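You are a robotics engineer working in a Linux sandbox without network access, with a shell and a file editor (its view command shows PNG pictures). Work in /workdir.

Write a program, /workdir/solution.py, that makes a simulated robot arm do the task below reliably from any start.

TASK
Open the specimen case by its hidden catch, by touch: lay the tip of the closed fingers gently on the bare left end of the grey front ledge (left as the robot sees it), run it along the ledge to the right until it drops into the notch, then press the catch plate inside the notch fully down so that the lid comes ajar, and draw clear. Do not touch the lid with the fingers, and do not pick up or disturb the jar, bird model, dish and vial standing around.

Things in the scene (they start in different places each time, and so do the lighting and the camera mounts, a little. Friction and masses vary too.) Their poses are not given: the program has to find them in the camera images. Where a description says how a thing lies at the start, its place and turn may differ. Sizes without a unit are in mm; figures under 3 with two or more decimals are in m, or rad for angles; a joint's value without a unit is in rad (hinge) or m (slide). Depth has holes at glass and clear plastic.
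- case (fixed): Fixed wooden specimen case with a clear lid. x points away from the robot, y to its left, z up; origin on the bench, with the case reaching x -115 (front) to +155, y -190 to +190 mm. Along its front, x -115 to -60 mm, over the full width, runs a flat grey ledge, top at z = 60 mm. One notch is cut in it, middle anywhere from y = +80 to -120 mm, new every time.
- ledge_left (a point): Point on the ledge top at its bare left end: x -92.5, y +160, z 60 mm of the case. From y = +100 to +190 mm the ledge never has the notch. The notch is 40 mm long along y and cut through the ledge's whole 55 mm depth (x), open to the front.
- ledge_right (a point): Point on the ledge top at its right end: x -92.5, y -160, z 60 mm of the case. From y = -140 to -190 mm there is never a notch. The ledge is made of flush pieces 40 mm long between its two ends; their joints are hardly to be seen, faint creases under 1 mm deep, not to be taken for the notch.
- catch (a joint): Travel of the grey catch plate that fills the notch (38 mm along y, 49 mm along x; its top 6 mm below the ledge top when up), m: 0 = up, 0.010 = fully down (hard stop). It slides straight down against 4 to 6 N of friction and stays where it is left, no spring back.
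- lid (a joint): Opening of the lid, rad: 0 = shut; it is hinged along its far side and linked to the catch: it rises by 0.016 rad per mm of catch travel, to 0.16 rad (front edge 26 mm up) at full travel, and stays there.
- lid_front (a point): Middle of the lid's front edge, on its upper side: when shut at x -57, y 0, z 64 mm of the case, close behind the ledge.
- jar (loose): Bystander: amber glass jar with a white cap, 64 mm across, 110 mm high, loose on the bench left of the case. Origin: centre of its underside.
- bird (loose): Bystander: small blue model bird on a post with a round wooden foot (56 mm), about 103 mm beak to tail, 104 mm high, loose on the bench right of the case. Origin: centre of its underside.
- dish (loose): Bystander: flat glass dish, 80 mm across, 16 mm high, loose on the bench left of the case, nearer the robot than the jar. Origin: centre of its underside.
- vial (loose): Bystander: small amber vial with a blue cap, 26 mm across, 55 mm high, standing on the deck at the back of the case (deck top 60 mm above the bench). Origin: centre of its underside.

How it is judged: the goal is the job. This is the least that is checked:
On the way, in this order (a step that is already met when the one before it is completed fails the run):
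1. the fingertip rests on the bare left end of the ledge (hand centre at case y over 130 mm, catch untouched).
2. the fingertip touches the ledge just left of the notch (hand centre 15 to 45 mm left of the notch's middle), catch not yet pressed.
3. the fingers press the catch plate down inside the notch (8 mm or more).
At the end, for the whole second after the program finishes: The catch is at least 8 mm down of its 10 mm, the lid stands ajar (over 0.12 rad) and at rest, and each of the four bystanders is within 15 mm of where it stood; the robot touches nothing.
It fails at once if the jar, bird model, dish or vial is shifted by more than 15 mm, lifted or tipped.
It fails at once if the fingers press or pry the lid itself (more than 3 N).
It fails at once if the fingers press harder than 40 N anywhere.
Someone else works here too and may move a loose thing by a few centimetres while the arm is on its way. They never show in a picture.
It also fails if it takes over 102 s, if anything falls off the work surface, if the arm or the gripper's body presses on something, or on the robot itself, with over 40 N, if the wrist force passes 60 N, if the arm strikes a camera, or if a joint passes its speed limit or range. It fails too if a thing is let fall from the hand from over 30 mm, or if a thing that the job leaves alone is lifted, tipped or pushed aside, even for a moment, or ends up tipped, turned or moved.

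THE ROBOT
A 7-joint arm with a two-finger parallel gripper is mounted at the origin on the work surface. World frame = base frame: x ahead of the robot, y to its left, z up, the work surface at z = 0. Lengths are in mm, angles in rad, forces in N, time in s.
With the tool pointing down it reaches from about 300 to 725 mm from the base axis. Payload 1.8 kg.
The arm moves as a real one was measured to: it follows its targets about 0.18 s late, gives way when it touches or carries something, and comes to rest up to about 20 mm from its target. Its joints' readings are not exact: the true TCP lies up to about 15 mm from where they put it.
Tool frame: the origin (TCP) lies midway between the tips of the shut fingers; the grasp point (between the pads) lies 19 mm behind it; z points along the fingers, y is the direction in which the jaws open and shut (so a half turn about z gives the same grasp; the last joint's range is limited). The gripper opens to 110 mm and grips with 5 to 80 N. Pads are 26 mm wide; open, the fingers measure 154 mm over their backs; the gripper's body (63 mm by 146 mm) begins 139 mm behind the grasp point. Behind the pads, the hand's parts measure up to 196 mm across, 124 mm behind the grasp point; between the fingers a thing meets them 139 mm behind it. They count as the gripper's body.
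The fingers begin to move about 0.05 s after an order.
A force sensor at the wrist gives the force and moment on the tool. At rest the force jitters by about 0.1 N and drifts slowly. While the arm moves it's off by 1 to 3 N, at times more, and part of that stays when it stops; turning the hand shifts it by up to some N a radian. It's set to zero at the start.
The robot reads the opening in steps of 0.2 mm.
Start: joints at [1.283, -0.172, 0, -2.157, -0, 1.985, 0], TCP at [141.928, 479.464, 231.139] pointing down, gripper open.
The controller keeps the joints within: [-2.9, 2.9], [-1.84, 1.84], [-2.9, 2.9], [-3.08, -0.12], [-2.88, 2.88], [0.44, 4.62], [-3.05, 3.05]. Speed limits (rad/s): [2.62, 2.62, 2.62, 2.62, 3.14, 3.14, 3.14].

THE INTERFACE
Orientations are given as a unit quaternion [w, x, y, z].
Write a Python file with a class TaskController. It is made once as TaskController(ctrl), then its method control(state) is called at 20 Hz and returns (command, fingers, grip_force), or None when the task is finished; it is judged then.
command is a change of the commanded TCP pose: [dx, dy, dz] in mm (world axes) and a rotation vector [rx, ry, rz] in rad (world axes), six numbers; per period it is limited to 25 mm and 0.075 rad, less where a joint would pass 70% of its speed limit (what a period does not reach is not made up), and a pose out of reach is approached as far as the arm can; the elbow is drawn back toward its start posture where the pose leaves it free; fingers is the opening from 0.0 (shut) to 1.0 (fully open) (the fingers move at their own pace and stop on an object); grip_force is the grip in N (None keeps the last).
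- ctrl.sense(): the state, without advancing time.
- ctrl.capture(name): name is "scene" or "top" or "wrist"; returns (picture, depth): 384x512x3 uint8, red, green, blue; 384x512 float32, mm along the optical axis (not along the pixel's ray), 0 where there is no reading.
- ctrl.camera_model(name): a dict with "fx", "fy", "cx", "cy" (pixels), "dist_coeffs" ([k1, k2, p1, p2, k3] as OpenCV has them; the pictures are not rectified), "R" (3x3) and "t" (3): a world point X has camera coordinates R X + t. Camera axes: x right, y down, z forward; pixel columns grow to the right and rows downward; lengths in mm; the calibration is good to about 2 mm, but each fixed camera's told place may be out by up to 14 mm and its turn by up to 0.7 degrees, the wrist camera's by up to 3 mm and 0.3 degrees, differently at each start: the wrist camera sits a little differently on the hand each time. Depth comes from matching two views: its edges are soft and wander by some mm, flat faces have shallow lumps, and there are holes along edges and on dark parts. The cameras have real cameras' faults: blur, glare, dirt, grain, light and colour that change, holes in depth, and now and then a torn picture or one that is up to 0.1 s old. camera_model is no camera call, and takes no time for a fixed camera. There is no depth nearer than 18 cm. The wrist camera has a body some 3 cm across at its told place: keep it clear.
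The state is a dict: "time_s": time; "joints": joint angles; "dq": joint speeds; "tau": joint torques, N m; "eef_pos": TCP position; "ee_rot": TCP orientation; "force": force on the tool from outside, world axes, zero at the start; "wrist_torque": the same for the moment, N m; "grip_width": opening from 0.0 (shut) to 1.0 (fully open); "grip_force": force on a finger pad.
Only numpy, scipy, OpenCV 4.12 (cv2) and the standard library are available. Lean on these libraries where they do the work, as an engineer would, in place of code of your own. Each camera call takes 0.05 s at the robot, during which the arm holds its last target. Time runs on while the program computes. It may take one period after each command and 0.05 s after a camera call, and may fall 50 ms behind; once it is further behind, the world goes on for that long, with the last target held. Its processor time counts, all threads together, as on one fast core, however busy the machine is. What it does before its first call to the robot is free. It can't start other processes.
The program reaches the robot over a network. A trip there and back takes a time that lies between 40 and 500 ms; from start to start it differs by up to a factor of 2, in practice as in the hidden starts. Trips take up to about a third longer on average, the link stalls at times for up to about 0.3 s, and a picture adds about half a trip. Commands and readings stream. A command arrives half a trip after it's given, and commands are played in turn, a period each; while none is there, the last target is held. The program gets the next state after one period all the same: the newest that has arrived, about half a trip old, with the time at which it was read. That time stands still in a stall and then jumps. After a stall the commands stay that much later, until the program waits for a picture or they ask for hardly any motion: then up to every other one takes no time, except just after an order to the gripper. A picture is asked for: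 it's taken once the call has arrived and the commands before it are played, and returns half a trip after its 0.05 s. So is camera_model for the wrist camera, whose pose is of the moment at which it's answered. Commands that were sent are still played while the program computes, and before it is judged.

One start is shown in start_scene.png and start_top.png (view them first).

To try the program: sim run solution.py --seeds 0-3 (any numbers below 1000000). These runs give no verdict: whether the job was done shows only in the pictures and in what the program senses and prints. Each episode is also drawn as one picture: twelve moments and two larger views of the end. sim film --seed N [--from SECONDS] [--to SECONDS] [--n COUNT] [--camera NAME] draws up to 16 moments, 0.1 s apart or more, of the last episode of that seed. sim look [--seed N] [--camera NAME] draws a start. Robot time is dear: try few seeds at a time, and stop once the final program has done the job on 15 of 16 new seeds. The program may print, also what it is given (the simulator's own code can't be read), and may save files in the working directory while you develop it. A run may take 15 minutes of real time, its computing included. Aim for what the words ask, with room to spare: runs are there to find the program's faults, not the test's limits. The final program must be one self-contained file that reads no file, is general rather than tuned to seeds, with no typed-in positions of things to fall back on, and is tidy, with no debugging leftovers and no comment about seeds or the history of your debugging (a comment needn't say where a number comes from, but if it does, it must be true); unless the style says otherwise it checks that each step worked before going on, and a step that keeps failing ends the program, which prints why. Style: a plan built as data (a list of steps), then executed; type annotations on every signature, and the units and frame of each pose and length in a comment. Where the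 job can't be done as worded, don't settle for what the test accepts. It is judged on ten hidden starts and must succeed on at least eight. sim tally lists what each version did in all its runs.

View /workdir/start_scene.png

View /workdir/start_top.png

```bash
cd /workdir; ls -la; sim --help; sim run --help; sim look --help; sim film --help; nproc
```

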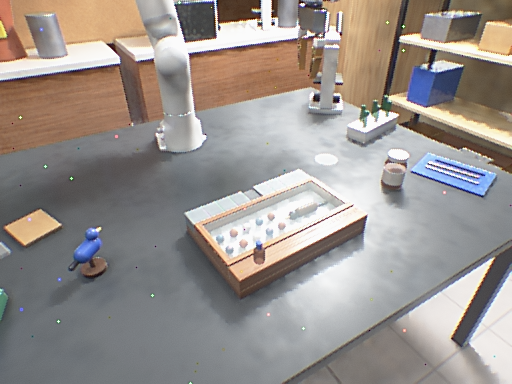

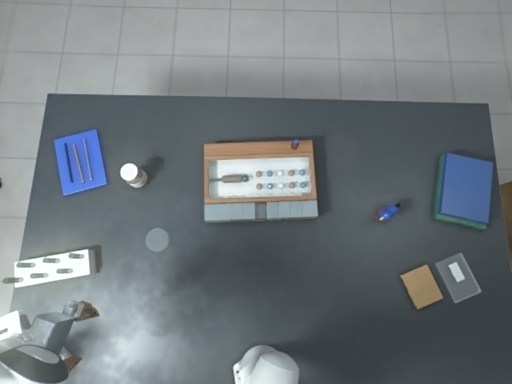

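```text
total 476
drwxr-xr-x  3 agent agent   4096 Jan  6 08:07 .
drwxr-xr-x 23 root  root    4096 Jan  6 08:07 ..
drwxr-xr-x  2 agent agent   4096 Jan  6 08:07 pics
-rw-r--r--  1 agent agent 287938 Jan  1  1970 start_scene.png
-rw-r--r--  1 agent agent 181273 Jan  1  1970 start_top.png
usage: sim [-h] {run,look,film,tally} ...

positional arguments:
  {run,look,film,tally}

options:
  -h, --help            show this help message and exit
usage: sim run [-h] [--seeds SEEDS] [--film] program

positional arguments:
  program

options:
  -h, --help     show this help message and exit
  --seeds SEEDS
  --film
usage: sim look [-h] [--seed SEED] [--camera CAMERA]

options:
  -h, --help       show this help message and exit
  --seed SEED
  --camera CAMERA
usage: sim film [-h] [--seed SEED] [--from START] [--to STOP] [--n N]
                [--camera CAMERA]

options:
  -h, --help       show this help message and exit
  --seed SEED
  --from START
  --to STOP
  --n N
  --camera CAMERA
4
```

```bash
cd /workdir; for s in 1 2 3 4; do sim look --seed $s --camera top; done; sim look --seed 1 --camera wrist; ls pics; python3 -c "import matplotlib; print(matplotlib.__version__)"; python3 -V
```

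```text
picture: /workdir/pics/look_1.png
picture: /workdir/pics/look_2.png
picture: /workdir/pics/look_3.png
picture: /workdir/pics/look_4.png
picture: /workdir/pics/look_5.png
look_1.png
look_2.png
look_3.png
look_4.png
look_5.png
Python 3.13.15
Traceback (most recent call last):
  File "<string>", line 1, in <module>
    import matplotlib; print(matplotlib.__version__)
    ^^^^^^^^^^^^^^^^^
ModuleNotFoundError: No module named 'matplotlib'
```

```bash
cd /workdir; python3 -c "
import cv2,numpy as np
I=[cv2.imread(f'pics/look_{i}.png') for i in range(1,6)]
print([i.shape for i in I])
I=[cv2.resize(i,(512,384)) for i in I]
cv2.imwrite('m.png',np.vstack([np.hstack(I[:3]),np.hstack(I[3:]+[I[0]*0])]))"
```

View /workdir/m.png

```text
[(384, 512, 3), (384, 512, 3), (384, 512, 3), (384, 512, 3), (384, 512, 3)]
```

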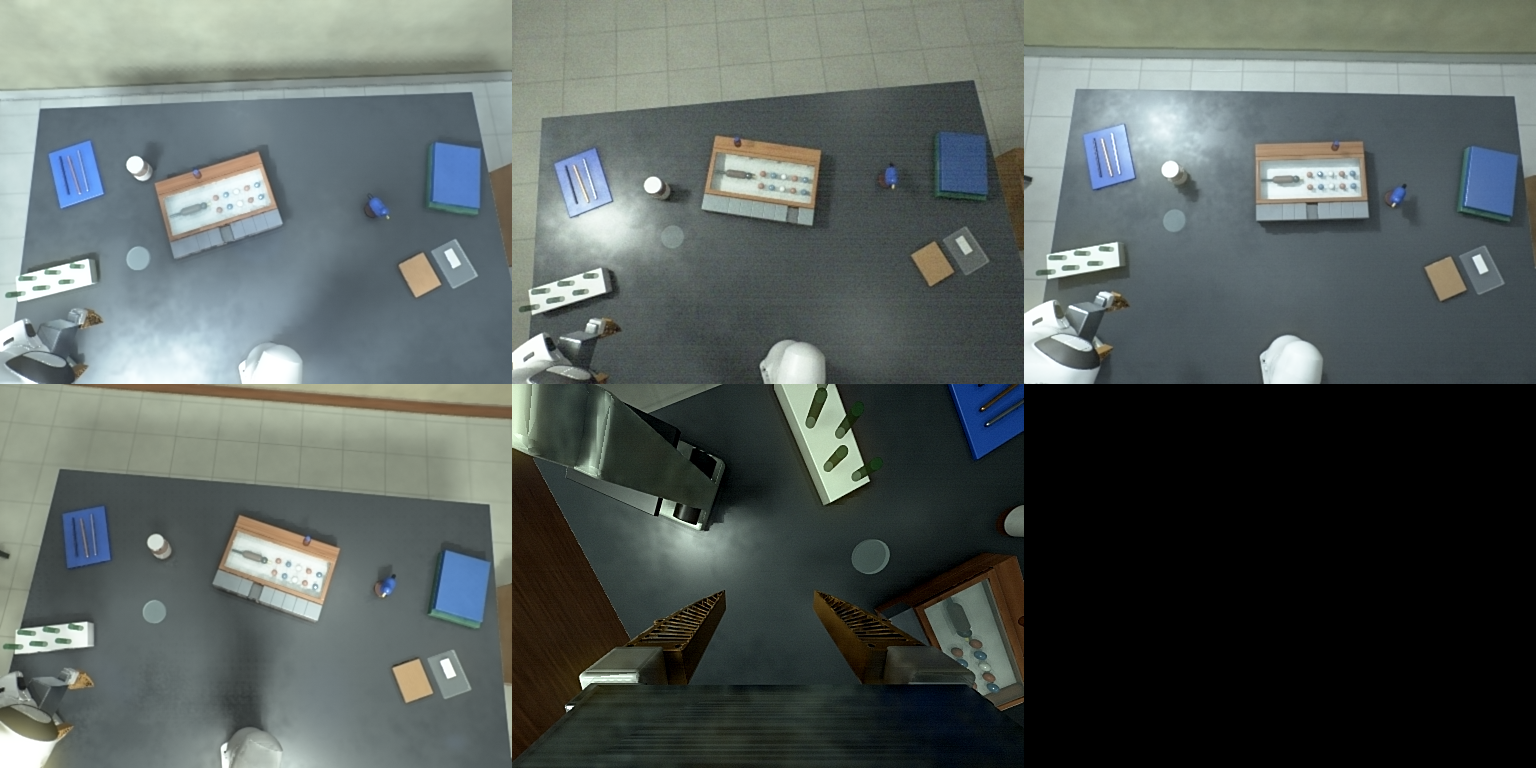

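```bash
cd /workdir; mkdir -p data; cat > probe.py <<'E'
import numpy as np, pickle, time, os
from scipy.spatial.transform import Rotation as Ro
def rot(q): return Ro.from_quat([q[1],q[2],q[3],q[0]])
class TaskController:
    def __init__(s,ctrl):
        s.c=ctrl; s.g=s.run(); s.D={}; s.log=[]
    def control(s,st):
        s.st=st; s.log.append(st)
        return next(s.g,None)
    def cap(s,n,k):
        im,d=s.c.capture(n); m=s.c.camera_model(n); s.D[k]=(im,d,m,s.c.sense())
    def move(s,p,R,n):
        dp=np.array(p)-s.p; dr=(R*s.R.inv()).as_rotvec()
        u=np.linspace(0,1,n+1); u=u*u*(3-2*u)
        for a in np.diff(u): yield (np.r_[dp*a,dr*a],0.0,20)
        s.p=np.array(p,float); s.R=R
        for i in range(25): yield (np.zeros(6),0.0,20)
        print(s.st['time_s'],s.p,np.round(s.st['eef_pos'],1),np.round((rot(s.st['ee_rot'])*R.inv()).as_rotvec(),3),np.round(s.st['joints'],2),np.round(s.st['force'],1))
    def run(s):
        print(s.st); s.p=np.array(s.st['eef_pos']); s.R=rot(s.st['ee_rot']); print(s.R.as_matrix())
        for n in ('top','scene','wrist'):
            s.cap(n,n); print(n,s.D[n][2], s.D[n][3]['time_s'])
        R0=s.R
        yield from s.move([350,250,260],Ro.from_rotvec([0,0,-0.65])*R0,40)
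        R1=Ro.from_rotvec([0,0,-1.283])*R0
        yield from s.move([450,0,230],R1,40)
        s.cap('wrist','w1')
        yield from s.move([450,100,150],R1,30)
        s.cap('wrist','w2'); s.cap('scene','s2'); s.cap('top','t2')
        s.D['log']=s.log
        pickle.dump(s.D,open(f'data/p{int(time.time()*1000)}.pkl','wb'))
E
sim run probe.py --seeds 1-2; ls data
```

```text
seed 1: ran (13.27 s)
  peaks (forces smoothed over 0.04 s; joint_speed as a share of its limit): {'wrist_N': 0.86, 'joint_speed': 0.13}
  printed:
    {'time_s': 0.0, 'joints': array([ 1.28300183e+00, -1.69312396e-01, -3.22072762e-06, -2.15742647e+00,
            2.67038693e-06,  1.98528416e+00, -3.94153941e-06]), 'dq': array([-0.0007387 , -0.00037097,  0.00083167,  0.0005233 ,  0.0003764 ,
            0.00060333,  0.00048393]), 'tau': array([-2.35477382e-02, -2.75160661e+01, -1.62176591e-01,  2.54395321e+01,
            7.88308193e-01,  2.71099486e+00,  1.80532128e-02]), 'eef_pos': array([141.7976948 , 479.02337116, 229.6162796 ]), 'ee_rot': array([ 0.00084551,  0.80119781,  0.59839792, -0.00113456]), 'force': array([0., 0., 0.]), 'wrist_torque': array([ 0.00464233, -0.01062143,  0.00314246]), 'grip_force': 0.0, 'grip_width': 1.0}
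    [[ 2.83837284e-01  9.58872122e-01 -8.06111039e-04]
     [ 9.58868285e-01 -2.83838429e-01 -2.71267828e-03]
     [-2.82991687e-03 -2.99507435e-06 -9.99995996e-01]]
    top {'fx': 341.26933333333335, 'fy': 341.26933333333335, 'cx': 255.5, 'cy': 191.5, 'dist_coeffs': array([-0.05,  0.06,  0.  ,  0.  ,  0.  ]), 'R': array([[-0.03871858, -0.99913688, -0.01504575],
           [-0.97340919,  0.04111512, -0.22535327],
           [ 0.22577737,  0.00592032, -0.97416094]]), 't': array([  57.70799358,  556.25673881, 1102.23044824])} 0.2167
    scene {'fx': 345.86400000000003, 'fy': 345.44000000000005, 'cx': 254.45999999999998, 'cy': 193.212, 'dist_coeffs': array([-5.351e-02,  6.217e-02,  3.000e-05,  8.800e-04, -2.040e-02]), 'R': array([[ 0.53056271,  0.84756397,  0.01176938],
           [ 0.48561412, -0.29254842, -0.82376838],
           [-0.69475329,  0.44277617, -0.56680432]]), 't': array([-324.60399137, -217.1432041 , 1305.44746047])} 0.475
    wrist {'fx': 186.2558154859967, 'fy': 186.02174629324546, 'cx': 252.20405271828668, 'cy': 194.76431630971996, 'dist_coeffs': array([0., 0., 0., 0., 0.]), 'R': array([[ 9.58997093e-01, -2.83415268e-01,  6.01934507e-04],
           [-2.75059385e-01, -9.30207013e-01,  2.43016969e-01],
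           [-6.83147957e-02, -2.33218134e-01, -9.70021851e-01]]), 't': array([  7.67959945, 453.33255044, 579.04742628])} 1.025
    4.2667 [350. 250. 260.] [355.2 252.6 254.8] [ 0.002 -0.009  0.011] [ 0.81 -0.39 -0.17 -2.31 -0.07  1.92  0.04] [-0.1 -0.  -0. ]
    7.5167 [450.   0. 230.] [441.9  -1.9 227.5] [-0.007  0.002  0.014] [ 0.22 -0.35 -0.2  -2.33 -0.08  1.98  0.05] [-0.7  0.   0.1]
    10.775 [450. 100. 150.] [448.   94.4 150.6] [-0.012  0.006  0.022] [ 0.22 -0.21 -0.   -2.41 -0.01  2.19  0.2 ] [-0.4 -0.1 -0.1]
seed 2: ran (13.11 s)
  peaks (forces smoothed over 0.04 s; joint_speed as a share of its limit): {'wrist_N': 0.86, 'joint_speed': 0.13}
  printed:
    {'time_s': 0.0, 'joints': array([ 1.28301478e+00, -1.69312066e-01,  2.96856351e-06, -2.15741779e+00,
           -7.79948850e-06,  1.98529188e+00,  2.47178717e-06]), 'dq': array([ 4.89410936e-04, -3.92500380e-05,  4.32244466e-04, -8.02086125e-04,
            2.73761307e-04,  1.79107594e-04,  2.26924315e-04]), 'tau': array([-2.81773278e-02, -2.75439437e+01, -2.07569261e-01,  2.54030469e+01,
            7.69574217e-01,  2.70139133e+00, -1.43228741e-02]), 'eef_pos': array([141.79332638, 479.03131706, 229.62088019]), 'ee_rot': array([ 0.00084497,  0.80119277,  0.59840468, -0.00112493]), 'force': array([0., 0., 0.]), 'wrist_torque': array([ 0.00116915,  0.00609955, -0.00332204]), 'grip_force': 0.0, 'grip_width': 1.0}
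    [[ 2.83821136e-01  9.58876914e-01 -7.91308381e-04]
     [ 9.58873112e-01 -2.83822239e-01 -2.70029804e-03]
     [-2.81384437e-03  7.63732881e-06 -9.99996041e-01]]
    top {'fx': 341.26933333333335, 'fy': 341.26933333333335, 'cx': 255.5, 'cy': 191.5, 'dist_coeffs': array([-0.05,  0.06,  0.  ,  0.  ,  0.  ]), 'R': array([[-9.98251992e-02, -9.95004934e-01,  3.33821212e-04],
           [-9.69352137e-01,  9.71758467e-02, -2.25639733e-01],
           [ 2.24480208e-01, -2.28481216e-02, -9.74210757e-01]]), 't': array([  72.05304664,  573.6361325 , 1113.52571136])} 0.25
    scene {'fx': 345.86400000000003, 'fy': 345.44000000000005, 'cx': 254.45999999999998, 'cy': 193.212, 'dist_coeffs': array([-5.351e-02,  6.217e-02,  3.000e-05,  8.800e-04, -2.040e-02]), 'R': array([[ 0.49545192,  0.8685294 , -0.01356743],
           [ 0.51107839, -0.30410275, -0.80394054],
           [-0.70237189,  0.39137986, -0.5945549 ]]), 't': array([-293.40447713, -239.27757159, 1320.479228  ])} 0.5167
    wrist {'fx': 186.2558154859967, 'fy': 186.02174629324546, 'cx': 252.20405271828668, 'cy': 194.76431630971996, 'dist_coeffs': array([0., 0., 0., 0., 0.]), 'R': array([[ 9.58997070e-01, -2.83415345e-01,  6.01923679e-04],
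           [-2.75059470e-01, -9.30207038e-01,  2.43016777e-01],
           [-6.83147700e-02, -2.33217942e-01, -9.70021899e-01]]), 't': array([  7.67873456, 453.33414608, 579.04692885])} 0.9417
    4.2 [350. 250. 260.] [355.3 252.4 254.9] [ 0.002 -0.009  0.011] [ 0.81 -0.39 -0.16 -2.31 -0.07  1.92  0.04] [-0.3 -0.1  0.1]
    7.4583 [450.   0. 230.] [441.9  -1.9 227.5] [-0.006  0.002  0.015] [ 0.23 -0.35 -0.21 -2.33 -0.08  1.98  0.05] [-0.2  0.1  0.1]
    10.6917 [450. 100. 150.] [448.   94.4 150.6] [-0.012  0.006  0.022] [ 0.22 -0.21 -0.   -2.41 -0.01  2.19  0.2 ] [-0.  -0.2  0.2]
seed 1 drawn, picture: /workdir/pics/film_2_1.png
seed 2 drawn, picture: /workdir/pics/film_2_2.png
2 run
p1799222904313.pkl
p1799222904482.pkl
```

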